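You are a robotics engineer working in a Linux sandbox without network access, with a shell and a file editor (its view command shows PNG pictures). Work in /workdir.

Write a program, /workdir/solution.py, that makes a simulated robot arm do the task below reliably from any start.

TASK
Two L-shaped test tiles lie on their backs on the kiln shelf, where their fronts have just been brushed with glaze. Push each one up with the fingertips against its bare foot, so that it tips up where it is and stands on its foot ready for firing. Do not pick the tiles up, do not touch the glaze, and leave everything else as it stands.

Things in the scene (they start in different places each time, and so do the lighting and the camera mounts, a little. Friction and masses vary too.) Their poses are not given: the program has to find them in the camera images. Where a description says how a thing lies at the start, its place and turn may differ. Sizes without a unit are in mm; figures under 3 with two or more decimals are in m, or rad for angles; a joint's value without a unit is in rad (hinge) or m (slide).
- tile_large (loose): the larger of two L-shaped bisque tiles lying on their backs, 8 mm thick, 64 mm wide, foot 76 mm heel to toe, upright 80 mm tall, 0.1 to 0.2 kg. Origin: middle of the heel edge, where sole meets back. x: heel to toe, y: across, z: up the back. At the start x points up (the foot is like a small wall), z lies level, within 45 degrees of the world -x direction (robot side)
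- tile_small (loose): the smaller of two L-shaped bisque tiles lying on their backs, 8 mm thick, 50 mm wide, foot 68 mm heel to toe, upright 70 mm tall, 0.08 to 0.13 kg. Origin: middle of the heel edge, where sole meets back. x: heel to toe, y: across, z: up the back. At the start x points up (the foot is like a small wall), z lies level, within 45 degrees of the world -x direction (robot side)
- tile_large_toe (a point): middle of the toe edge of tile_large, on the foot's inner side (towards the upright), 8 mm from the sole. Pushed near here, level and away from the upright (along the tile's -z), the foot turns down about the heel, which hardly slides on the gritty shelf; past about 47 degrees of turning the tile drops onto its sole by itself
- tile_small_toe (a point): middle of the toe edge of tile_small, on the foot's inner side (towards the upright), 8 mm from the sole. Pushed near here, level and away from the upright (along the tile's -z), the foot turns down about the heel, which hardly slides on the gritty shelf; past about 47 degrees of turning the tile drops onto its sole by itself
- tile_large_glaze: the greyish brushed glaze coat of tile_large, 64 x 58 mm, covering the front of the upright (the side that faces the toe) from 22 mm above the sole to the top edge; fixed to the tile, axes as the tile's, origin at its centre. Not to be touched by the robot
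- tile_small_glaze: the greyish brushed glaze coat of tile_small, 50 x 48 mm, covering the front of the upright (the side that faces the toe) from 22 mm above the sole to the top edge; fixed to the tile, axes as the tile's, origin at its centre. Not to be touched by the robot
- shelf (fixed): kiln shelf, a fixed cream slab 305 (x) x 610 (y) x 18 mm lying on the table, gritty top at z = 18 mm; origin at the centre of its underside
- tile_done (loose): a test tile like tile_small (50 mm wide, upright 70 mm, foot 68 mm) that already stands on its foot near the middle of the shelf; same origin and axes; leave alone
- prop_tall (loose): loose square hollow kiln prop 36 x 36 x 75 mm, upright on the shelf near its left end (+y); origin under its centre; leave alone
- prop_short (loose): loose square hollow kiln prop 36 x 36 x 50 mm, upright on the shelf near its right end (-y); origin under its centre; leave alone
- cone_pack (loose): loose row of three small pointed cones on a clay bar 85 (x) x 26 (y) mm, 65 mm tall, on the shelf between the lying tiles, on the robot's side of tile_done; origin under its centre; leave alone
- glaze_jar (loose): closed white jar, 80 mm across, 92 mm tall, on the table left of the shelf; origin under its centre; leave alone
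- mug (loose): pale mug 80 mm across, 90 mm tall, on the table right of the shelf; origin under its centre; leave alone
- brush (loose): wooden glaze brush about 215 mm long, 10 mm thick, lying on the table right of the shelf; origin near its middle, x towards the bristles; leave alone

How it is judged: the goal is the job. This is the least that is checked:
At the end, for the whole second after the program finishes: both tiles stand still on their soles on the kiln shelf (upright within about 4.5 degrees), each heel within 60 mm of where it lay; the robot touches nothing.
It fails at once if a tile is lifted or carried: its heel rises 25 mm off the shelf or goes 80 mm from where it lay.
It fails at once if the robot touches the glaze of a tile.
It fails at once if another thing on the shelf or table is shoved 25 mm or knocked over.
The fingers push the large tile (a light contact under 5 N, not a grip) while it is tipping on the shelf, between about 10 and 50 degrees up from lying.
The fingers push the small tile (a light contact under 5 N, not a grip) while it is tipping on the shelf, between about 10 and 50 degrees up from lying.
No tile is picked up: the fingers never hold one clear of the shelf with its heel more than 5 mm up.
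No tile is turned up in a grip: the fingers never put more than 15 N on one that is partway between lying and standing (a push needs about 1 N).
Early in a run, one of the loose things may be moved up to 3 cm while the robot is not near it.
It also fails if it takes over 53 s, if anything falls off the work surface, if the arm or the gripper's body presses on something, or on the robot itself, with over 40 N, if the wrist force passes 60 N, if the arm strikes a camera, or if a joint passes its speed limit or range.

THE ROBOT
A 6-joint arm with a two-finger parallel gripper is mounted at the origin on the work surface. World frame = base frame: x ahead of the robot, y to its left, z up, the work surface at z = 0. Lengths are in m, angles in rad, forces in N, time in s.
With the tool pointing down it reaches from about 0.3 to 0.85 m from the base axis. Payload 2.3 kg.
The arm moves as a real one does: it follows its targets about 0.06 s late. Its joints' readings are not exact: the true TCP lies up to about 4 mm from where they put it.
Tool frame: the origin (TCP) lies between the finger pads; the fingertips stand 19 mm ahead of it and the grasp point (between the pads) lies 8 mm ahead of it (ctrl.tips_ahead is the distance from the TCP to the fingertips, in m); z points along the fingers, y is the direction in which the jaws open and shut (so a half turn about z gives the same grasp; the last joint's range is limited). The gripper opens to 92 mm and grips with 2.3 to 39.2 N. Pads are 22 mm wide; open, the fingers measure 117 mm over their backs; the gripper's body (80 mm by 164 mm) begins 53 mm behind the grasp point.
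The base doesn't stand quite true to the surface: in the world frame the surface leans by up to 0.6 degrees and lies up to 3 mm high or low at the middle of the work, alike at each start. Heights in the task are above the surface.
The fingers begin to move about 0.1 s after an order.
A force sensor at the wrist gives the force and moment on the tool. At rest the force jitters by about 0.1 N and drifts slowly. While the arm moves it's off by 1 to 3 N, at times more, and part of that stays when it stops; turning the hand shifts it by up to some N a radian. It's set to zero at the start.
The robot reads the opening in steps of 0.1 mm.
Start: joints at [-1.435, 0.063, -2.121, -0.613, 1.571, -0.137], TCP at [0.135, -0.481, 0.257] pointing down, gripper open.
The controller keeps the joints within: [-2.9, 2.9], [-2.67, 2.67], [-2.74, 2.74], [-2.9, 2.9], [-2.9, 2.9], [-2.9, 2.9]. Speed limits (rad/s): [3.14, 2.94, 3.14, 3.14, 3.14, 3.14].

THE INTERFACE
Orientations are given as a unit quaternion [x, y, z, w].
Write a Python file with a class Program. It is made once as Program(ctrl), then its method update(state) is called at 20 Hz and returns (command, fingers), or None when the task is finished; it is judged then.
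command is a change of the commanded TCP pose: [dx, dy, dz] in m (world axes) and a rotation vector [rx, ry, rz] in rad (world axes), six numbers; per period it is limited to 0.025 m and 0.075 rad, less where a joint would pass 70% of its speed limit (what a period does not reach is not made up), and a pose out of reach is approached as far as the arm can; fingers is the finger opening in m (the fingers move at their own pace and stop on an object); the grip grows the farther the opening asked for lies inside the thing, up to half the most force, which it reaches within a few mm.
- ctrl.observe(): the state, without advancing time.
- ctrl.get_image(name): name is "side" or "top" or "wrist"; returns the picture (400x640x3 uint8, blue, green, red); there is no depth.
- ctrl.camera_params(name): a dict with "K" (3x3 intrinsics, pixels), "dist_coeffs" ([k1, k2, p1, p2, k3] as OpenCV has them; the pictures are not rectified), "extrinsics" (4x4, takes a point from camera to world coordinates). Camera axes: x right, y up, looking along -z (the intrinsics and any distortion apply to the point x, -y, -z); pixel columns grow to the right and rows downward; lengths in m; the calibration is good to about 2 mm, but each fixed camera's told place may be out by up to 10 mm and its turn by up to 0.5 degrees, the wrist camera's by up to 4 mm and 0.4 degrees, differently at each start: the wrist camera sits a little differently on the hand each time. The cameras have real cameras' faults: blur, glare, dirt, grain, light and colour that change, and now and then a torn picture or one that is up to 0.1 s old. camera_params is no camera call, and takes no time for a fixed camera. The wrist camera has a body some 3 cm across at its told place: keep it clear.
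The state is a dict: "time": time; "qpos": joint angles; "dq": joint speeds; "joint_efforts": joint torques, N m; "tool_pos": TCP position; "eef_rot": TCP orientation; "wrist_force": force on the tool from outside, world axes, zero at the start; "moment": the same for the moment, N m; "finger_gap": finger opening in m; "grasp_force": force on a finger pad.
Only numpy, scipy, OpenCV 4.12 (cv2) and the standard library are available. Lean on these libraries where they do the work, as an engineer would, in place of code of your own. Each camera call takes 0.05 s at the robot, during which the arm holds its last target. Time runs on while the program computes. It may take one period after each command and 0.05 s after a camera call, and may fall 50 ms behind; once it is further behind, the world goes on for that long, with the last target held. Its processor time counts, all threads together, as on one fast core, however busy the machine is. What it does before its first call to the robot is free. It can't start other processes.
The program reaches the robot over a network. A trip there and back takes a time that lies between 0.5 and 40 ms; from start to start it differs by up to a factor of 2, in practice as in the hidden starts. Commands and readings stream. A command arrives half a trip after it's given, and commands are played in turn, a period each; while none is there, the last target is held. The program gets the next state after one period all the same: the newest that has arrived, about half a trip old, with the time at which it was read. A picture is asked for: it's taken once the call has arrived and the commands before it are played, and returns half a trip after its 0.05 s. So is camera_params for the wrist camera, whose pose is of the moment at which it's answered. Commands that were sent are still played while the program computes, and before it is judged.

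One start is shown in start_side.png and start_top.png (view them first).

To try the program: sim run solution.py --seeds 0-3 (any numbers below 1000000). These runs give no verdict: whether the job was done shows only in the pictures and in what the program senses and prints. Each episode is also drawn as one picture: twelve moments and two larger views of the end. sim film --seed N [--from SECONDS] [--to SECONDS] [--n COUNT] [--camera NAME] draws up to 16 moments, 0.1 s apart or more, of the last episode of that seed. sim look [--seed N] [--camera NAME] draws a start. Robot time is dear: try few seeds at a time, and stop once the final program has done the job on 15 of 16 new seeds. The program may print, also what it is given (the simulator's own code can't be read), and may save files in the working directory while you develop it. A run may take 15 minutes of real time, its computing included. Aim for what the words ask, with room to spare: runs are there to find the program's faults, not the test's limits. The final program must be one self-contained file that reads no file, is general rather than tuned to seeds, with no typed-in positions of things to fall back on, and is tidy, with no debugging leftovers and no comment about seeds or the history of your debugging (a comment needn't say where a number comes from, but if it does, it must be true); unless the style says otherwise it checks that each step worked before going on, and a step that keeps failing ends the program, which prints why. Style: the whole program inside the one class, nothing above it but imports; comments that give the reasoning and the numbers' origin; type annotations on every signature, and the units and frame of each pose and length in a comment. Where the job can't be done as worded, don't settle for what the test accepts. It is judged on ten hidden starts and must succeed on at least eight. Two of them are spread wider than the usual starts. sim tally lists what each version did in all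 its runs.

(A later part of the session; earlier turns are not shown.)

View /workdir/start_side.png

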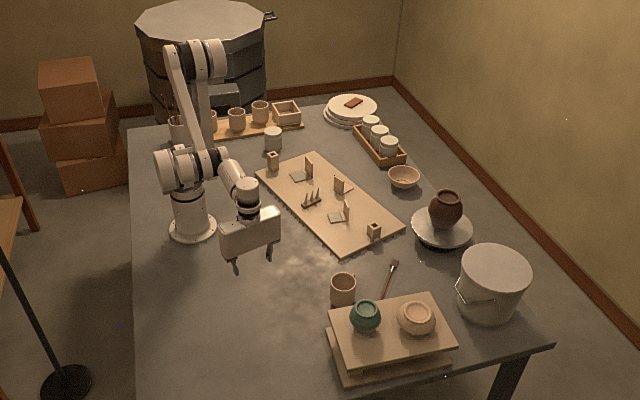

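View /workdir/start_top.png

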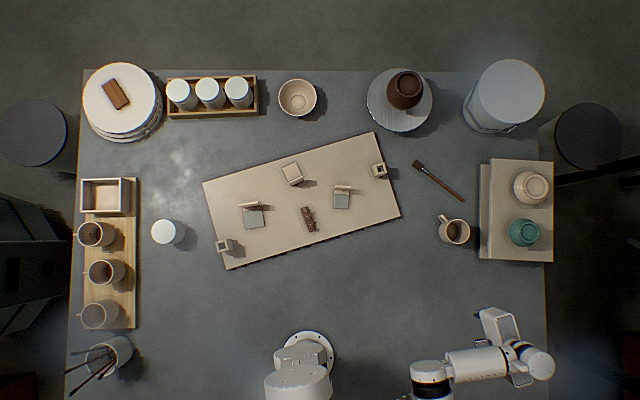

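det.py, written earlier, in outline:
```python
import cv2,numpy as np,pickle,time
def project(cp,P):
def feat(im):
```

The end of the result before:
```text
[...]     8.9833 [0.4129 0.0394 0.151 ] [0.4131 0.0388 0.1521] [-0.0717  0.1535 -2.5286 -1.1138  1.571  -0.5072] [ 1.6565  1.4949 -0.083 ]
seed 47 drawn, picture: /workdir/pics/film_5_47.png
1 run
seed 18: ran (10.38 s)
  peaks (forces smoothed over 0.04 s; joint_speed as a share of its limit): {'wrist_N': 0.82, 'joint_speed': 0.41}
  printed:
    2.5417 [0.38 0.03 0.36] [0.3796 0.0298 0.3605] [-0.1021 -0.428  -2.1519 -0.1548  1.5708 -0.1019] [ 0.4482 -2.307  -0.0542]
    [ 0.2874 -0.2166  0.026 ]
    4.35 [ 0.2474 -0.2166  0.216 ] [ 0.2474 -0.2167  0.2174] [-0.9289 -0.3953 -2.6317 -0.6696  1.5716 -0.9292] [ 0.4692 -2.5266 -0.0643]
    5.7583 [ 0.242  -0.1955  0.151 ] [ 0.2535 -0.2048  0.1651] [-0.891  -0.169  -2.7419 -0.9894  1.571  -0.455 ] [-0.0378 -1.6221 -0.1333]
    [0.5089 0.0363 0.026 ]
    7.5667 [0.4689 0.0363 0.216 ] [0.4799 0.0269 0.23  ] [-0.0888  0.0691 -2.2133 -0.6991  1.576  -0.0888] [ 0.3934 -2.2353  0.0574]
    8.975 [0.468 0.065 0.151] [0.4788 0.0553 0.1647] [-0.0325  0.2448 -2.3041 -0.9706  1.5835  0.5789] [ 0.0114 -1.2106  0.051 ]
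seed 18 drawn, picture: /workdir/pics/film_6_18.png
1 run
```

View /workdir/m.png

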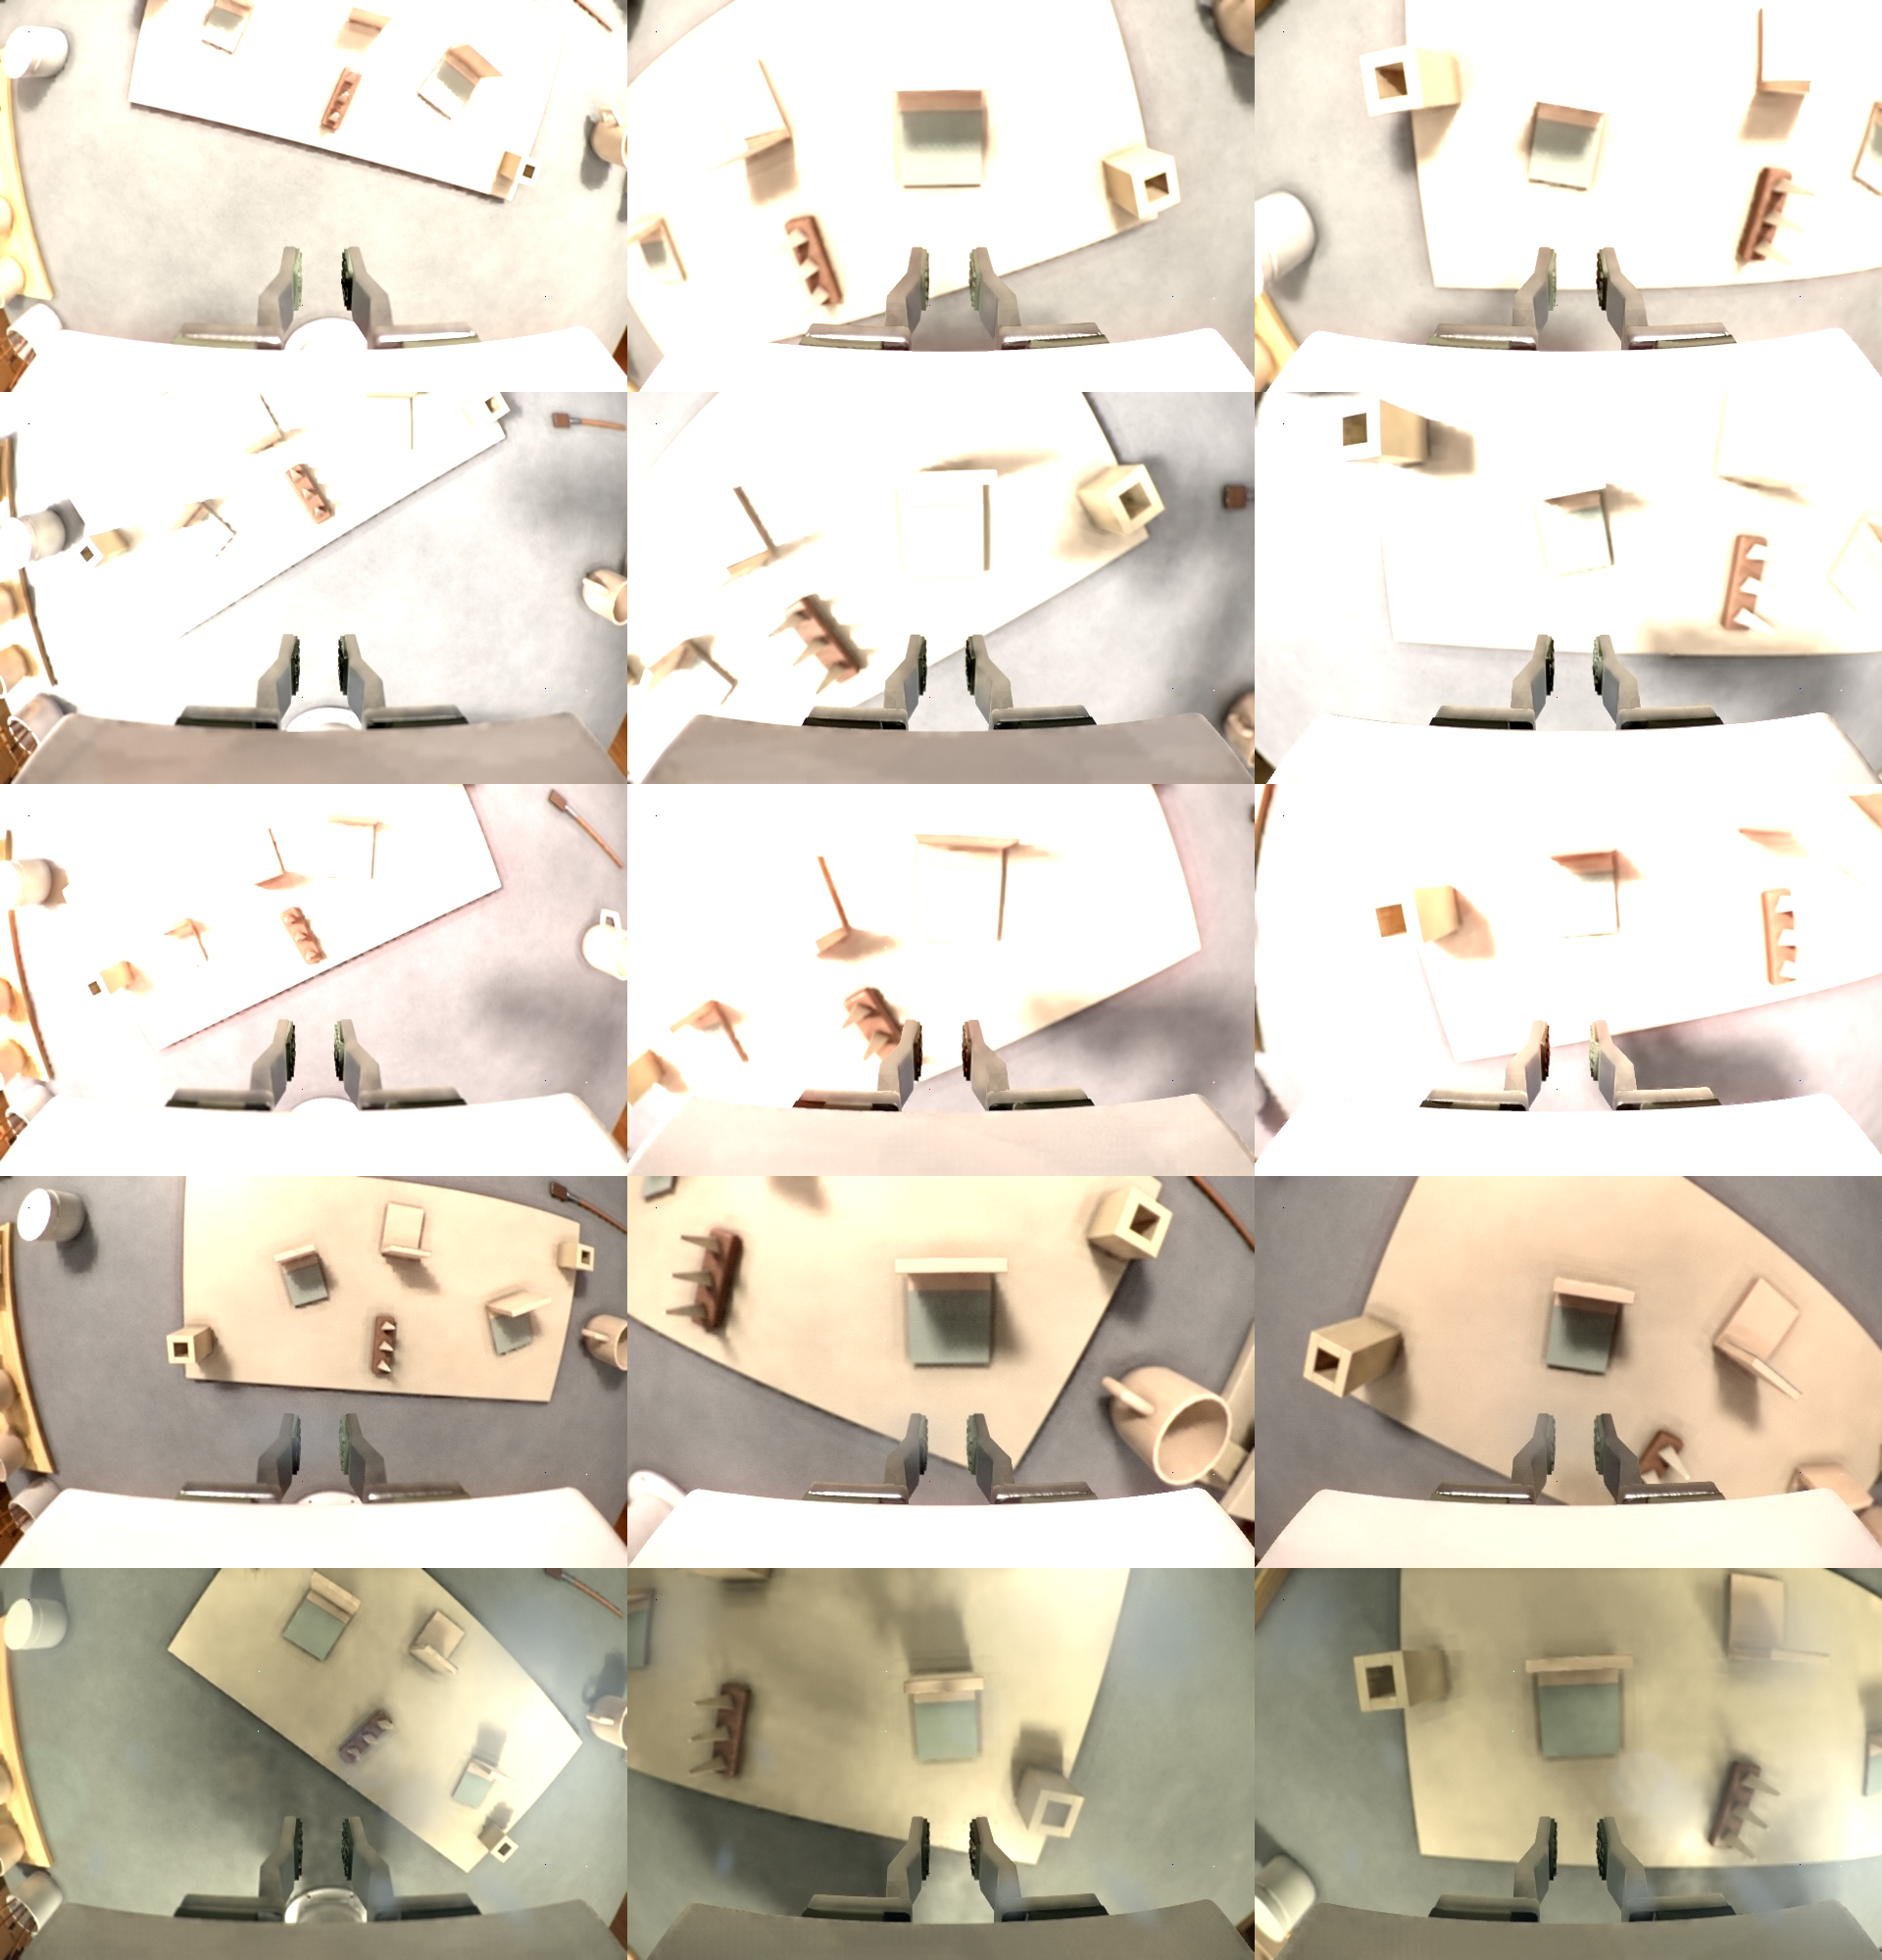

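```bash
cd /workdir; cat > solution.py <<'E'
from collections.abc import Generator
from typing import Any, NamedTuple

import cv2
import numpy as np
from scipy import ndimage
from scipy.spatial.transform import Rotation


class Program:
    """Tips two lying L-shaped tiles onto their feet with the fingertips.

    The tiles are found by matching a model (edges and glaze colour) in all three
    cameras. Each is then measured from close by with the wrist camera, pushed just
    under its toe along an arc about its heel, and looked at to see that it stands.

    Units are m, rad, s and N unless a comment says otherwise. Frames:
      world: the robot's base frame, z up.
      tool:  origin at the TCP, z along the fingers, x towards the wrist camera.
      tile:  as in the task; origin mid-heel, x to the toe, z up the back.
      push:  origin mid-heel, x level and away from the lying upright, z up.
    """

    class Shape(NamedTuple):
        name: str
        width: float  # m, along tile y
        foot: float  # m, along tile x
        upright: float  # m, along tile z

    class Tile(NamedTuple):
        shape: "Program.Shape"
        heel: np.ndarray  # m, world: origin of the push frame
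        yaw: float  # rad, turn of the push frame about world z
        score: float  # how well the model matched; 0 for a blank picture

    class View(NamedTuple):
        projection: np.ndarray  # 3x4, world point (m) to homogeneous pixel
        eye: np.ndarray  # m, world: the camera's place
        edges: np.ndarray  # per pixel: strength * (cos, sin) of twice the normal's angle
        tint: np.ndarray  # per pixel: how much greener than red (log ratio)

    class Failure(Exception):
        """A step has failed for good; the message says why."""

    # A step yields (command, fingers) once a period and may return a result.
    Steps = Generator[tuple[np.ndarray, float], None, Any]

    # From the task.
    PERIOD = 0.05  # s
    TIME_LIMIT = 53.0  # s
    SHAPES = (Shape("large", 0.064, 0.076, 0.080), Shape("small", 0.050, 0.068, 0.070))
    THICKNESS = 0.008  # m, of foot and upright
    GLAZE_FROM = 0.022  # m, tile z at which the glaze begins
    SHELF_TOP = 0.018  # m, world z
    PAD_HALF_WIDTH = 0.011  # m, along tool x
    OPEN = 0.090  # m, finger gap that leaves the wrist camera a free view

    # Search. The area is what the arm reaches ahead of it, as wide as the 0.61 m shelf
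    # with room for it to shift; the yaws are the task's 45 degrees and a little more.
    AREA = ((0.28, 0.76), (-0.42, 0.42))  # m, world x and y
    YAWS = np.radians(np.arange(-48, 49, 8))  # rad, about world z
    OVERVIEW = np.array([0.48, 0.0, 0.38])  # m, world: TCP, wrist camera over the area
    MIN_APART = 0.17  # m between the heels: the cone pack stands between the tiles
    MIN_SCORE = 0.12

    # Push.
    PUSH_GAP = 0.016  # m, finger gap: two contacts keep the tile square, both on a 50 mm foot
    BELOW_TOE = 0.015  # m, tile x: covers the arm's 4 mm and the surface's 5 mm height error
    RUN_UP = 0.015  # m, push x: room between fingers and foot on the way down
    ATTEMPTS = 3  # per tile
    ATTEMPT_TIME = 12.0  # s, a little more than one attempt takes

    def __init__(self, ctrl: Any) -> None:
        cv2.setNumThreads(1)  # all threads' time counts, so more threads gain nothing
        self.models = {shape: self._model(shape) for shape in self.SHAPES}
        self.ctrl = ctrl
        self.state = ctrl.observe()
        self.position = np.array(self.state["tool_pos"])  # m, world: commanded TCP
        self.rotation = Rotation.from_quat(self.state["eef_rot"])  # commanded, tool to world
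        self.gap = self.OPEN  # m, commanded finger gap
        self.steps = self._job()

    def update(self, state: dict[str, Any]) -> tuple[np.ndarray, float] | None:
        self.state = state
        try:
            return next(self.steps, None)
        except self.Failure as failure:
            print(f"Stopped at {state['time']:.1f} s: {failure}")
            return None

    # ------------------------------------------------------------------ the job

    def _job(self) -> Steps:
        # The fixed cameras come first, while the arm is still out of their way.
        views = [self._look("top"), self._look("side")]
        yield from self._move(self.OVERVIEW, self._hand(0.0))
        # At half size a wrist pixel covers about 3 mm of shelf, as the others' pixels do.
        views.append(self._look("wrist", zoom=0.5))
        for tile in sorted(self._find_tiles(views), key=self._leftness):
            yield from self._stand_up(tile)
        print("Both tiles stand on their feet.")

    @staticmethod
    def _leftness(tile: Tile) -> float:
        return float(tile.heel[1])  # m, world y

    def _stand_up(self, tile: Tile) -> Steps:
        """Measures, pushes and checks one tile, starting afresh when a step fails."""
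        name = tile.shape.name
        why = "not begun"
        for _ in range(self.ATTEMPTS):
            if self.state["time"] > self.TIME_LIMIT - self.ATTEMPT_TIME:
                raise self.Failure(f"no time left for the {name} tile ({why})")
            tile, why = yield from self._attempt(tile)
            if why is None:
                print(f"The {name} tile stands ({self.state['time']:.1f} s).")
                return
            print(f"Attempt on the {name} tile failed: {why}.")
        raise self.Failure(f"giving up on the {name} tile: {why}")

    def _attempt(self, tile: Tile) -> Steps:
        """One try. Returns the latest pose of the tile and what went wrong, or None."""
        # Two views from either side give the height and tell edges from their shadows.
        # TCP places in m, push frame: the camera, 82 mm ahead of the TCP, stays short of
        # the heel, so that the foot does not hide the glaze.
        views = []
        for place in ((-0.095, -0.04, 0.17), (-0.095, 0.04, 0.15)):
            yield from self._move(self._world(tile, place), self._hand(tile.yaw))
            views.append(self._look("wrist"))
        seen = self._fit(views, tile)
        if seen.score < self.MIN_SCORE:
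            return tile, "it is not seen lying there"
        tile = seen

        # Hover with the fingertips 20 mm above the toe; make sure the tile was not moved.
        start_x = -self.THICKNESS - self.RUN_UP  # m, push x
        hover_z = tile.shape.foot + 0.02  # m, push z
        yield from self._move(*self._push_pose(tile, start_x, hover_z))
        views.append(self._look("wrist"))
        latest = self._fit(views[-1:], tile, yaw_range=0.15)
        if latest.score > self._polish(views[-1:], tile).score + self.MIN_SCORE:
            return latest, "it moved after it was measured"
        tile = self._polish(views, tile)

        yield from self._set_gap(self.PUSH_GAP)
        yield from self._move(*self._push_pose(tile, start_x, hover_z))
        free = yield from self._lower(tile, start_x, hover_z)
        if free:
            free = yield from self._push(tile, start_x)

        # Leave straight up to world z = 0.17 m, well over the 98 mm of a standing tile.
        yield from self._move(np.append(self.position[:2], 0.17), self.rotation)
        self.gap = self.OPEN
        # From here (m, push frame) the camera faces the glaze of a standing tile.
        yield from self._move(self._world(tile, (0.03, 0.0, 0.16)), self._hand(tile.yaw))
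        views = [self._look("wrist")]
        standing = self._fit(views, tile, yaw_range=0.3, standing=True)
        lying = self._fit(views, tile, yaw_range=0.3)
        if standing.score > max(lying.score, self.MIN_SCORE):
            return standing, None
        return tile, "it is not seen standing" if free else "the fingers met resistance"

    def _lower(self, tile: Tile, x: float, from_z: float) -> Steps:
        """Lowers the fingertips behind the foot at x, from from_z (m, push frame)."""
        for z in np.linspace(from_z, tile.shape.foot - self.BELOW_TOE, 20):  # 37 mm/s
            if not (yield from self._feel(*self._push_pose(tile, x, z))):
                return False
        return True

    def _push(self, tile: Tile, x: float) -> Steps:
        """Pushes the foot over, starting at x (m, push frame). False if it was blocked.

        The fingertips follow the circle that their spot on the foot describes about the
        heel, so they neither rub nor drag. From 50 degrees, where the tile is already
        falling, they run on level and faster: the glaze swings up behind them in about
        0.2 s and stops at x = 8 mm, and by then they are well past.
        """
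        along = tile.shape.foot - self.BELOW_TOE  # m, tile x of the spot pushed
        radius = np.hypot(along, self.THICKNESS)  # m, from the heel
        release = np.radians(50)
        level = along * np.cos(release) + self.THICKNESS * np.sin(release)  # m, push z
        end = tile.shape.foot  # m, push x: no farther than the room the foot itself needs
        while x < end:
            # m/s: meet the foot gently, be fast at the balance point, brake at the end.
            speed = np.interp(x, (0.0, 0.035, end - 0.01, end), (0.025, 0.08, 0.08, 0.03))
            x += speed * self.PERIOD
            z = np.sqrt(np.clip(radius**2 - max(x, 0.0) ** 2, level**2, along**2))
            if not (yield from self._feel(*self._push_pose(tile, x, z))):
                return False
        return True

    # ------------------------------------------------------------------- poses

    @staticmethod
    def _world(tile: Tile, point: tuple[float, float, float]) -> np.ndarray:
        """Takes a point (m) from the tile's push frame to the world frame."""
        return tile.heel + Rotation.from_euler("z", tile.yaw).apply(point)

    @staticmethod
    def _hand(yaw: float, lean: float = 0.0) -> Rotation:
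        """Tool to world: fingers down, camera side towards yaw, wrist leaning that way."""
        return Rotation.from_euler("ZYX", (yaw, lean, np.pi))

    def _push_pose(self, tile: Tile, x: float, z: float) -> tuple[np.ndarray, Rotation]:
        """TCP pose (m, world) with the fingertips' leading edge at x, z (m, push frame)."""
        # Upright and this low, the hand cannot come within 0.38 m of the base axis (the
        # elbow's limit), so for a near tile the wrist leans outwards, away from the glaze.
        lean = np.interp(np.hypot(*tile.heel[:2]), (0.36, 0.46), (np.radians(18), 0.0))
        hand = self._hand(tile.yaw, lean)
        edge = (self.PAD_HALF_WIDTH, 0.0, self.ctrl.tips_ahead)  # m, tool frame
        return self._world(tile, (x, 0.0, z)) - hand.apply(edge), hand

    @staticmethod
    def _reachable(position: np.ndarray, rotation: Rotation) -> np.ndarray:
        """Raises a TCP position (m, world) as far as the elbow's limit demands.

        Joint readings put that limit where a point 0.3 m behind the TCP comes within
        0.417 m of world (0, 0, 0.205); 0.427 m leaves a margin.
        """
        wrist = position - rotation.apply((0.0, 0.0, 0.3))  # m, world
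        lowest = 0.205 + np.sqrt(max(0.427**2 - wrist[0] ** 2 - wrist[1] ** 2, 0.0))
        return position + (0.0, 0.0, max(lowest - wrist[2], 0.0))

    # ------------------------------------------------------------------ motion

    def _command(self, position: np.ndarray, rotation: Rotation) -> tuple[np.ndarray, float]:
        """The command that takes the target to this TCP pose (m, world)."""
        change = np.append(position - self.position, (rotation * self.rotation.inv()).as_rotvec())
        self.position, self.rotation = position, rotation
        return change, self.gap

    def _wait(self, duration: float) -> Steps:
        """Holds the target for a duration in s."""
        for _ in range(round(duration / self.PERIOD)):
            yield self._command(self.position, self.rotation)

    def _move(self, position: np.ndarray, rotation: Rotation) -> Steps:
        """Moves through free air to a TCP pose (m, world) and checks that it got there."""
        for _ in range(self.ATTEMPTS):
            start, facing = self.position, self.rotation
            shift = self._reachable(position, rotation) - start  # m, world
            turn = (rotation * facing.inv()).as_rotvec()  # rad, world
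            # Means of 0.25 m/s and 0.7 rad/s keep the peaks under the per-period limits.
            duration = 0.25 + max(np.linalg.norm(shift) / 0.25, np.linalg.norm(turn) / 0.7)
            for phase in np.linspace(0.0, np.pi, round(duration / self.PERIOD) + 1)[1:]:
                share = (1.0 - np.cos(phase)) / 2
                hand = Rotation.from_rotvec(share * turn) * facing
                yield self._command(self._reachable(start + share * shift, hand), hand)
            yield from self._wait(0.3)  # the arm's lag, the network, and a picture's age
            actual = np.array(self.state["tool_pos"])  # m, world
            hand = Rotation.from_quat(self.state["eef_rot"])
            miss = np.linalg.norm(actual - self.position)  # m
            if miss < 0.004 and (hand * rotation.inv()).magnitude() < 0.03:
                # The sensor's zero shifts as the hand turns, so it is taken anew here.
                self.rest_force = np.array(self.state["wrist_force"])
                return
            # The controller drops what it cannot reach: go on from where the arm is.
            self.position, self.rotation = actual, hand
        raise self.Failure(f"the arm cannot reach {np.round(position, 3)} m")

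    def _feel(self, position: np.ndarray, rotation: Rotation) -> Steps:
        """One period towards a TCP pose (m, world). False if the hand meets resistance."""
        yield self._command(position, rotation)
        # A push takes about 1 N and must stay under 5 N; in motion the sensor errs by 1 to 3 N.
        return np.linalg.norm(self.state["wrist_force"] - self.rest_force) < 4.0

    def _set_gap(self, gap: float) -> Steps:
        """Sets the finger gap (m) and waits, 3 s at most, until it is within 2 mm."""
        self.gap = gap
        deadline = self.state["time"] + 3.0
        while abs(self.state["finger_gap"] - gap) > 0.002:
            if self.state["time"] > deadline:
                raise self.Failure("the fingers do not reach the gap asked for")
            yield from self._wait(self.PERIOD)

    # ------------------------------------------------------------------ vision

    def _look(self, camera: str, zoom: float = 1.0) -> View:
        """A view with the arm at rest. The median of three drops a torn or old picture."""
        a, b, c = (self.ctrl.get_image(camera) for _ in range(3))
        median = np.clip(c, np.minimum(a, b), np.maximum(a, b))
        return self._view(median, self.ctrl.camera_params(camera), zoom)

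    def _view(self, picture: np.ndarray, params: dict[str, Any], zoom: float) -> View:
        """Rectifies a picture and works out the features the model is matched against."""
        lens = np.array(params["K"], float)
        # A border of 80 px keeps what the wrist lens's barrel distortion squeezes in.
        pinhole = np.array([[zoom, 0, 80 * zoom], [0, zoom, 80 * zoom], [0, 0, 1]]) @ lens
        size = tuple(round((side + 160) * zoom) for side in picture.shape[1::-1])
        maps = cv2.initUndistortRectifyMap(
            lens, np.array(params["dist_coeffs"], float), None, pinhole, size, cv2.CV_32FC1
        )
        smooth = cv2.GaussianBlur(picture.astype(np.float32), (0, 0), 0.7 / zoom)
        flat = cv2.remap(smooth, *maps, cv2.INTER_LINEAR, borderMode=cv2.BORDER_REPLICATE)
        log = np.log(flat + 20)  # ratios do not depend on the light; 20 damps dark grain

        # The glaze is about 0.1 greener than shelf and bisque. Those two clip first in
        # strong light and then look neutral, so clipped red gets that much taken off.
        blue, green, red = cv2.split(log)
        tint = 0.75 * green + 0.25 * blue - red - 0.1 * np.clip((flat[..., 2] - 240) / 15, 0, 1)

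        # Colour structure tensor over its local mean: faint but sharp bisque edges count
        # as much as strong ones, and more than soft shadows. The floor mutes the grain.
        dx, dy = (cv2.Sobel(log, -1, *order, scale=1 / 8) for order in ((1, 0), (0, 1)))
        mean = np.full((1, 3), 1 / 3)
        xx, yy, xy = (cv2.transform(product, mean) for product in (dx * dx, dy * dy, dx * dy))
        energy = 0.3 * (xx + yy) + cv2.GaussianBlur(xx + yy, (0, 0), 3) + 0.004**2
        edges = cv2.merge(((xx - yy) / energy, 2 * xy / energy))

        pose = np.array(params["extrinsics"], float)  # camera to world, m
        projection = pinhole @ np.diag((1, -1, -1)) @ np.linalg.inv(pose)[:3]
        return self.View(projection, pose[:3, 3], edges, tint)

    def _model(self, shape: Shape) -> tuple[np.ndarray, ...]:
        """Sample points of a tile (m, tile frame).

        Returns points on its edges, the edges' directions there, points 4 mm inside the
        glaze's border, and their partners 4 mm outside it.
        """
        t, w, low, top = self.THICKNESS, shape.width / 2, self.GLAZE_FROM, shape.upright
        profile = [(0, 0), (shape.foot, 0), (shape.foot, t), (t, t), (t, top), (0, top)]
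        lines = [((x, -w, z), (x, w, z)) for x, z in profile + [(t, low)]]
        for (x0, z0), (x1, z1) in zip(profile, profile[1:] + profile[:1]):
            lines += [((x0, y, z0), (x1, y, z1)) for y in (-w, w)]
        corners = [(t, -w, low), (t, w, low), (t, w, top), (t, -w, top)]
        border, along = self._sample(list(zip(corners, corners[1:] + corners[:1])))
        inwards = 0.004 * np.cross((1, 0, 0), along)
        return *self._sample(lines), border + inwards, border - inwards

    @staticmethod
    def _sample(lines: list[tuple[tuple, tuple]]) -> tuple[np.ndarray, np.ndarray]:
        """Points about 10 mm apart on line segments (m, tile frame), and unit directions."""
        points, directions = [], []
        for a, b in np.array(lines):
            length = np.linalg.norm(b - a)
            count = round(length / 0.01)
            points.extend(a + np.outer((np.arange(count) + 0.5) / count, b - a))
            directions.extend([(b - a) / length] * count)
        return np.array(points), np.array(directions)

    def _visible(self, shape: Shape, points: np.ndarray, eye: np.ndarray) -> np.ndarray:
        """Which points the tile itself does not hide from the eye (both m, tile frame)."""
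        t, w = self.THICKNESS, shape.width / 2
        # Foot and upright as boxes, 0.2 mm too small so that they spare their own edges.
        near = np.array((0, -w, 0)) + 0.0002
        far = np.array([[(shape.foot, w, t)], [(t, w, shape.upright)]]) - 0.0002
        rays = eye - points + 1e-12
        a, b = (near - points) / rays, (far - points) / rays
        enter, leave = np.minimum(a, b).max(axis=2), np.maximum(a, b).min(axis=2)
        return (leave < np.maximum(enter, 0)).all(axis=0)

    @staticmethod
    def _read(
        feature: np.ndarray, projection: np.ndarray, heels: np.ndarray, offsets: np.ndarray
    ) -> np.ndarray:
        """A feature's values at each heel (rows) plus each offset (columns); m, world."""
        rows = (projection[:, :3] @ heels.T + projection[:, 3:]).astype(np.float32)
        columns = (projection[:, :3] @ offsets.T).astype(np.float32)
        u, v, depth = rows[:, :, None] + columns[:, None, :]
        return cv2.remap(feature, u / depth, v / depth, cv2.INTER_LINEAR)

    def _score(
        self, view: View, shape: Shape, heels: np.ndarray, yaw: float, standing: bool = False
    ) -> np.ndarray:
        """How well a tile matches the view at each of some nearby heels (m, world)."""
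        c, s = np.cos(yaw), np.sin(yaw)
        turn = np.array([[c, -s, 0], [s, c, 0], [0, 0, 1]])  # tile to world
        if not standing:
            turn = turn @ np.array([[0, 0, -1], [0, 1, 0], [1, 0, 0]])
        points, directions, inside, outside = self.models[shape]
        # What is hidden, and which way edges run, is worked out once for the middle heel.
        middle = heels.mean(axis=0)  # m, world
        eye = (view.eye - middle) @ turn  # m, tile frame

        shown = self._visible(shape, points, eye)
        offsets = points[shown] @ turn.T
        at = (middle + offsets) @ view.projection[:, :3].T + view.projection[:, 3]
        step = directions[shown] @ (view.projection[:, :3] @ turn).T
        du, dv = ((step[:, :2] - at[:, :2] * step[:, 2:] / at[:, 2:]) / at[:, 2:]).T
        length = np.hypot(du, dv) + 1e-9  # an edge counts by its length in the picture
        expected = np.column_stack((dv * dv - du * du, -2 * du * dv)) / length[:, None]
        found = self._read(view.edges, view.projection, heels, offsets)
        score = found.reshape(len(heels), -1) @ np.float32(expected.ravel() / length.sum())

        shown = self._visible(shape, inside, eye)
        if shown.any():
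            glaze, around = (
                self._read(view.tint, view.projection, heels, side[shown] @ turn.T)
                for side in (inside, outside)
            )
            score += 0.5 * np.clip((glaze - around) / 0.06, -1, 1).sum(axis=1) / len(inside)
        return score

    @staticmethod
    def _grid(xs: np.ndarray, ys: np.ndarray, zs: np.ndarray | float) -> np.ndarray:
        """All combinations of the coordinates (m) as rows; x varies slowest."""
        return np.stack(np.meshgrid(xs, ys, zs, indexing="ij"), axis=-1).reshape(-1, 3)

    def _survey(self, view: View, shape: Shape, xs: np.ndarray, ys: np.ndarray) -> np.ndarray:
        """Scores of a lying tile, indexed by yaw, heel x and heel y (m, world)."""
        scores = np.empty((len(self.YAWS), len(xs), len(ys)), np.float32)
        block = 30  # cells: a patch small enough for one line of sight to serve
        for i in range(0, len(xs), block):
            for j in range(0, len(ys), block):
                heels = self._grid(xs[i : i + block], ys[j : j + block], self.SHELF_TOP)
                for patch, yaw in zip(scores[:, i : i + block, j : j + block], self.YAWS):
                    patch[:] = self._score(view, shape, heels, yaw).reshape(patch.shape)
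        return scores

    def _find_tiles(self, views: list[View]) -> list[Tile]:
        """Rough poses of both tiles. The views vote, as any one may be dazzled or dirty."""
        xs, ys = (np.arange(low + 0.002, high, 0.004) for low, high in self.AREA)  # m, world
        candidates = []
        for shape in self.SHAPES:
            votes = 0.0
            for view in views:
                scores = self._survey(view, shape, xs, ys)
                # The cameras' told poses disagree, so a vote reaches 3 cells (12 mm) each
                # way; the small unspread part puts a peak on the resulting plateau.
                votes += 0.9 * ndimage.maximum_filter(scores, (1, 7, 7)) + 0.1 * scores
            best, yaws = votes.max(axis=0) / len(views), self.YAWS[votes.argmax(axis=0)]
            peaks = np.argwhere(best == ndimage.maximum_filter(best, 21))
            candidates.append([
                self.Tile(shape, np.array((xs[i], ys[j], self.SHELF_TOP)), yaws[i, j], best[i, j])
                for i, j in peaks
            ])
        pairs = [
            [large, small]
            for large in candidates[0]
            for small in candidates[1]
            if np.linalg.norm(large.heel - small.heel) > self.MIN_APART
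        ]
        if not pairs:
            raise self.Failure("the cameras do not show two lying tiles")
        return pairs[np.argmax([large.score + small.score for large, small in pairs])]

    def _best(
        self, views: list[View], tile: Tile, shifts: np.ndarray, turns: np.ndarray, standing: bool
    ) -> Tile:
        """The best match among shifts (m, world) and turns (rad) of a tile's pose."""
        heels, yaws = tile.heel + shifts, tile.yaw + turns
        scores = np.mean(
            [[self._score(v, tile.shape, heels, yaw, standing) for yaw in yaws] for v in views],
            axis=0,
        )
        i, j = np.unravel_index(scores.argmax(), scores.shape)
        return self.Tile(tile.shape, heels[j], yaws[i], scores[i, j])

    def _fit(
        self, views: list[View], tile: Tile, yaw_range: float = 0.45, standing: bool = False
    ) -> Tile:
        """Searches wrist views near a rough pose, up to yaw_range (rad) each way."""
        # 48 mm each way: the tile may have been moved by 30 mm, and the rough pose errs.
        span = np.linspace(-0.048, 0.048, 49)  # m, world x and y
        turns = np.arange(-yaw_range, yaw_range + 0.01, 0.05)
        rough = self._best(views, tile, self._grid(span, span, 0.0), turns, standing)
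        return self._polish(views, rough, standing)

    def _polish(self, views: list[View], tile: Tile, standing: bool = False) -> Tile:
        """Refines a pose to 1 mm and 0.015 rad; the height too, given several views."""
        span = np.linspace(-0.003, 0.003, 7)  # m, world x and y
        # The surface's and the arm's errors move the shelf by a few mm in world z.
        heights = self.SHELF_TOP + np.linspace(-0.006, 0.006, 13)
        rises = heights - tile.heel[2] if len(views) > 1 else 0.0
        turns = np.linspace(-0.045, 0.045, 7)
        return self._best(views, tile, self._grid(span, span, rises), turns, standing)
E
cat > off.py <<'E'
import pickle,cv2,numpy as np,time,sys
from solution import Program
from det import project
from scipy.spatial.transform import Rotation as R
P=Program.__new__(Program);P.models={s:P._model(s) for s in P.SHAPES};cv2.setNumThreads(1)
def fmt(t): return f"{t.shape.name} {np.round(t.heel*1000).astype(int)} {np.degrees(t.yaw):.0f}d s={t.score:.2f}"
def draw(im,cp,t,standing=False,half=90,out=270):
    T=R.from_euler('ZY',[t.yaw,0 if standing else -np.pi/2]); pts=P.models[t.shape][0]
    pts=pts[P._visible(t.shape,pts,T.inv().apply(cp['extrinsics'][:3,3]-t.heel))]
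    uv=project(cp,t.heel+T.apply(pts)); c=uv.mean(0); k=out/2/half
    im=cv2.warpAffine(im,np.array([[k,0,out/2-k*c[0]],[0,k,out/2-k*c[1]]]),(out,out))
    for p in (uv-c)*k+out/2: cv2.circle(im,np.round(p).astype(int).tolist(),1,(255,0,0),-1)
    return im
if __name__=='__main__':
    rows=[]
    for k in (23,37,24,47,18):
        L=pickle.load(open(f'data/p{k}.pkl','rb'));t0=time.process_time()
        V=[P._view(l[1],l[2],.5 if i==2 else 1) for i,l in enumerate(L)];t1=time.process_time()
        ts=sorted(P._find_tiles(V[:3]),key=lambda t:t.heel[1]);print(k,t1-t0,time.process_time()-t1,[fmt(t) for t in ts])
        for i in range(3): print('   ',L[i][0],[fmt(t) for t in P._find_tiles(V[i:i+1])])
        row=[]
        for t,i in zip(ts,(3,5)):
            t0=time.process_time();f=P._fit(V[i:i+2],t);print('  fit',fmt(f),round(time.process_time()-t0,2),'|',fmt(P._fit(V[i:i+1],t)),'|',fmt(P._fit(V[i+1:i+2],t)),'| stand',fmt(P._fit(V[i:i+2],t,standing=True)))
            row+=[draw(*L[1][1:3],t,half=30)]+[draw(*L[j][1:3],f) for j in (i,i+1)]
        rows.append(np.hstack(row))
    cv2.imwrite('m.png',np.vstack(rows))
E
OMP_NUM_THREADS=1 OPENBLAS_NUM_THREADS=1 python3 off.py
```

View /workdir/m.png

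```text
23 0.12388395799999999 1.50932391 ['large [ 510 -186   18] -32d s=0.83', 'small [586 134  18] -24d s=0.77']
    side ['large [ 498 -186   18] -32d s=0.97', 'small [574 130  18] -24d s=1.01']
    top ['large [ 522 -186   18] -32d s=0.86', 'small [598 126  18] -24d s=0.91']
    wrist ['large [ 514 -182   18] -32d s=0.77', 'small [594 138  18] -24d s=0.55']
  fit large [ 514 -182   16] -35d s=1.02 0.08 | large [ 514 -182   18] -35d s=1.08 | large [ 514 -181   18] -35d s=1.05 | stand large [ 512 -171   12] -35d s=0.35
  fit small [591 135  17] -24d s=0.99 0.06 | small [591 135  18] -24d s=1.01 | small [591 135  18] -24d s=0.96 | stand small [581 151  21] -26d s=0.35
37 0.09554671699999995 1.6154439310000006 ['large [594 -66  18] 0d s=0.85', 'small [422 210  18] 48d s=0.79']
    side ['large [582 -70  18] 0d s=1.14', 'small [418 206  18] 48d s=1.09']
    top ['large [594 -66  18] 0d s=1.20', 'small [430 214  18] 48d s=0.91']
    wrist ['large [506  18  18] 32d s=0.41', 'small [ 586 -350   18] 0d s=0.49']
  fit large [587 -64  14] 2d s=0.78 0.06 | large [587 -64  18] 3d s=0.78 | large [587 -64  18] 2d s=0.71 | stand large [588 -87  12] 2d s=0.27
  fit small [422 213  12] 45d s=0.71 0.06 | small [421 212  18] 46d s=0.66 | small [422 213  18] 46d s=0.64 | stand small [377 166  12] 47d s=0.31
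24 0.07747145 1.609495689000001 ['large [538 -22  18] 0d s=0.76', 'small [398 226  18] 16d s=0.70']
    side ['large [534 -34  18] 0d s=1.08', 'small [394 218  18] 24d s=0.91']
    top ['large [530  -6  18] 0d s=1.11', 'small [390 242  18] 16d s=0.96']
    wrist ['large [422  14  18] 24d s=0.54', 'small [394 234  18] 16d s=0.47']
  fit large [540 -17  15] -2d s=0.74 0.08 | large [540 -17  18] -3d s=0.68 | large [540 -17  18] -2d s=0.71 | stand large [523 -40  12] -2d s=0.16
  fit small [398 236  12] 19d s=0.58 0.07 | small [397 237  18] 21d s=0.62 | small [398 237  18] 18d s=0.48 | stand small [378 233  12] 5d s=0.16
47 0.09282467500000102 1.6293288069999985 ['large [ 430 -246   18] 24d s=0.93', 'small [486  62  18] 16d s=0.95']
    side ['large [ 434 -250   18] 16d s=1.02', 'small [486  58  18] 16d s=0.99']
    top ['large [ 438 -238   18] 24d s=1.01', 'small [494  70  18] 16d s=1.02']
    wrist ['large [ 426 -250   18] 16d s=0.88', 'small [482  62  18] 16d s=0.91']
  fit large [ 429 -250   15] 21d s=1.56 0.08 | large [ 430 -251   18] 20d s=1.53 | large [ 429 -250   18] 21d s=1.52 | stand large [ 421 -252   15] 21d s=0.73
  fit small [483  58  12] 17d s=1.30 0.06 | small [483  59  18] 17d s=1.20 | small [484  58  18] 15d s=1.25 | stand small [476  58  20] 16d s=0.44
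18 0.08699082299999894 1.7201646620000002 ['small [ 318 -222   18] -24d s=0.94', 'large [550  18  18] -32d s=1.09']
    side ['large [554  30  18] -32d s=1.12', 'small [ 322 -210   18] -16d s=0.92']
    top ['large [554  10  18] -32d s=1.16', 'small [ 326 -226   18] -16d s=1.05']
    wrist ['large [546   6  18] -32d s=1.19', 'small [ 314 -234   18] -24d s=1.03']
  fit small [ 317 -233   14] -23d s=1.40 0.07 | small [ 318 -233   18] -22d s=1.61 | small [ 318 -232   18] -22d s=1.32 | stand small [ 313 -223   20] -21d s=0.61
  fit large [545   6  14] -32d s=1.52 0.07 | large [545   5  18] -33d s=1.61 | large [546   6  18] -32d s=1.51 | stand large [540  13  12] -33d s=0.62
```

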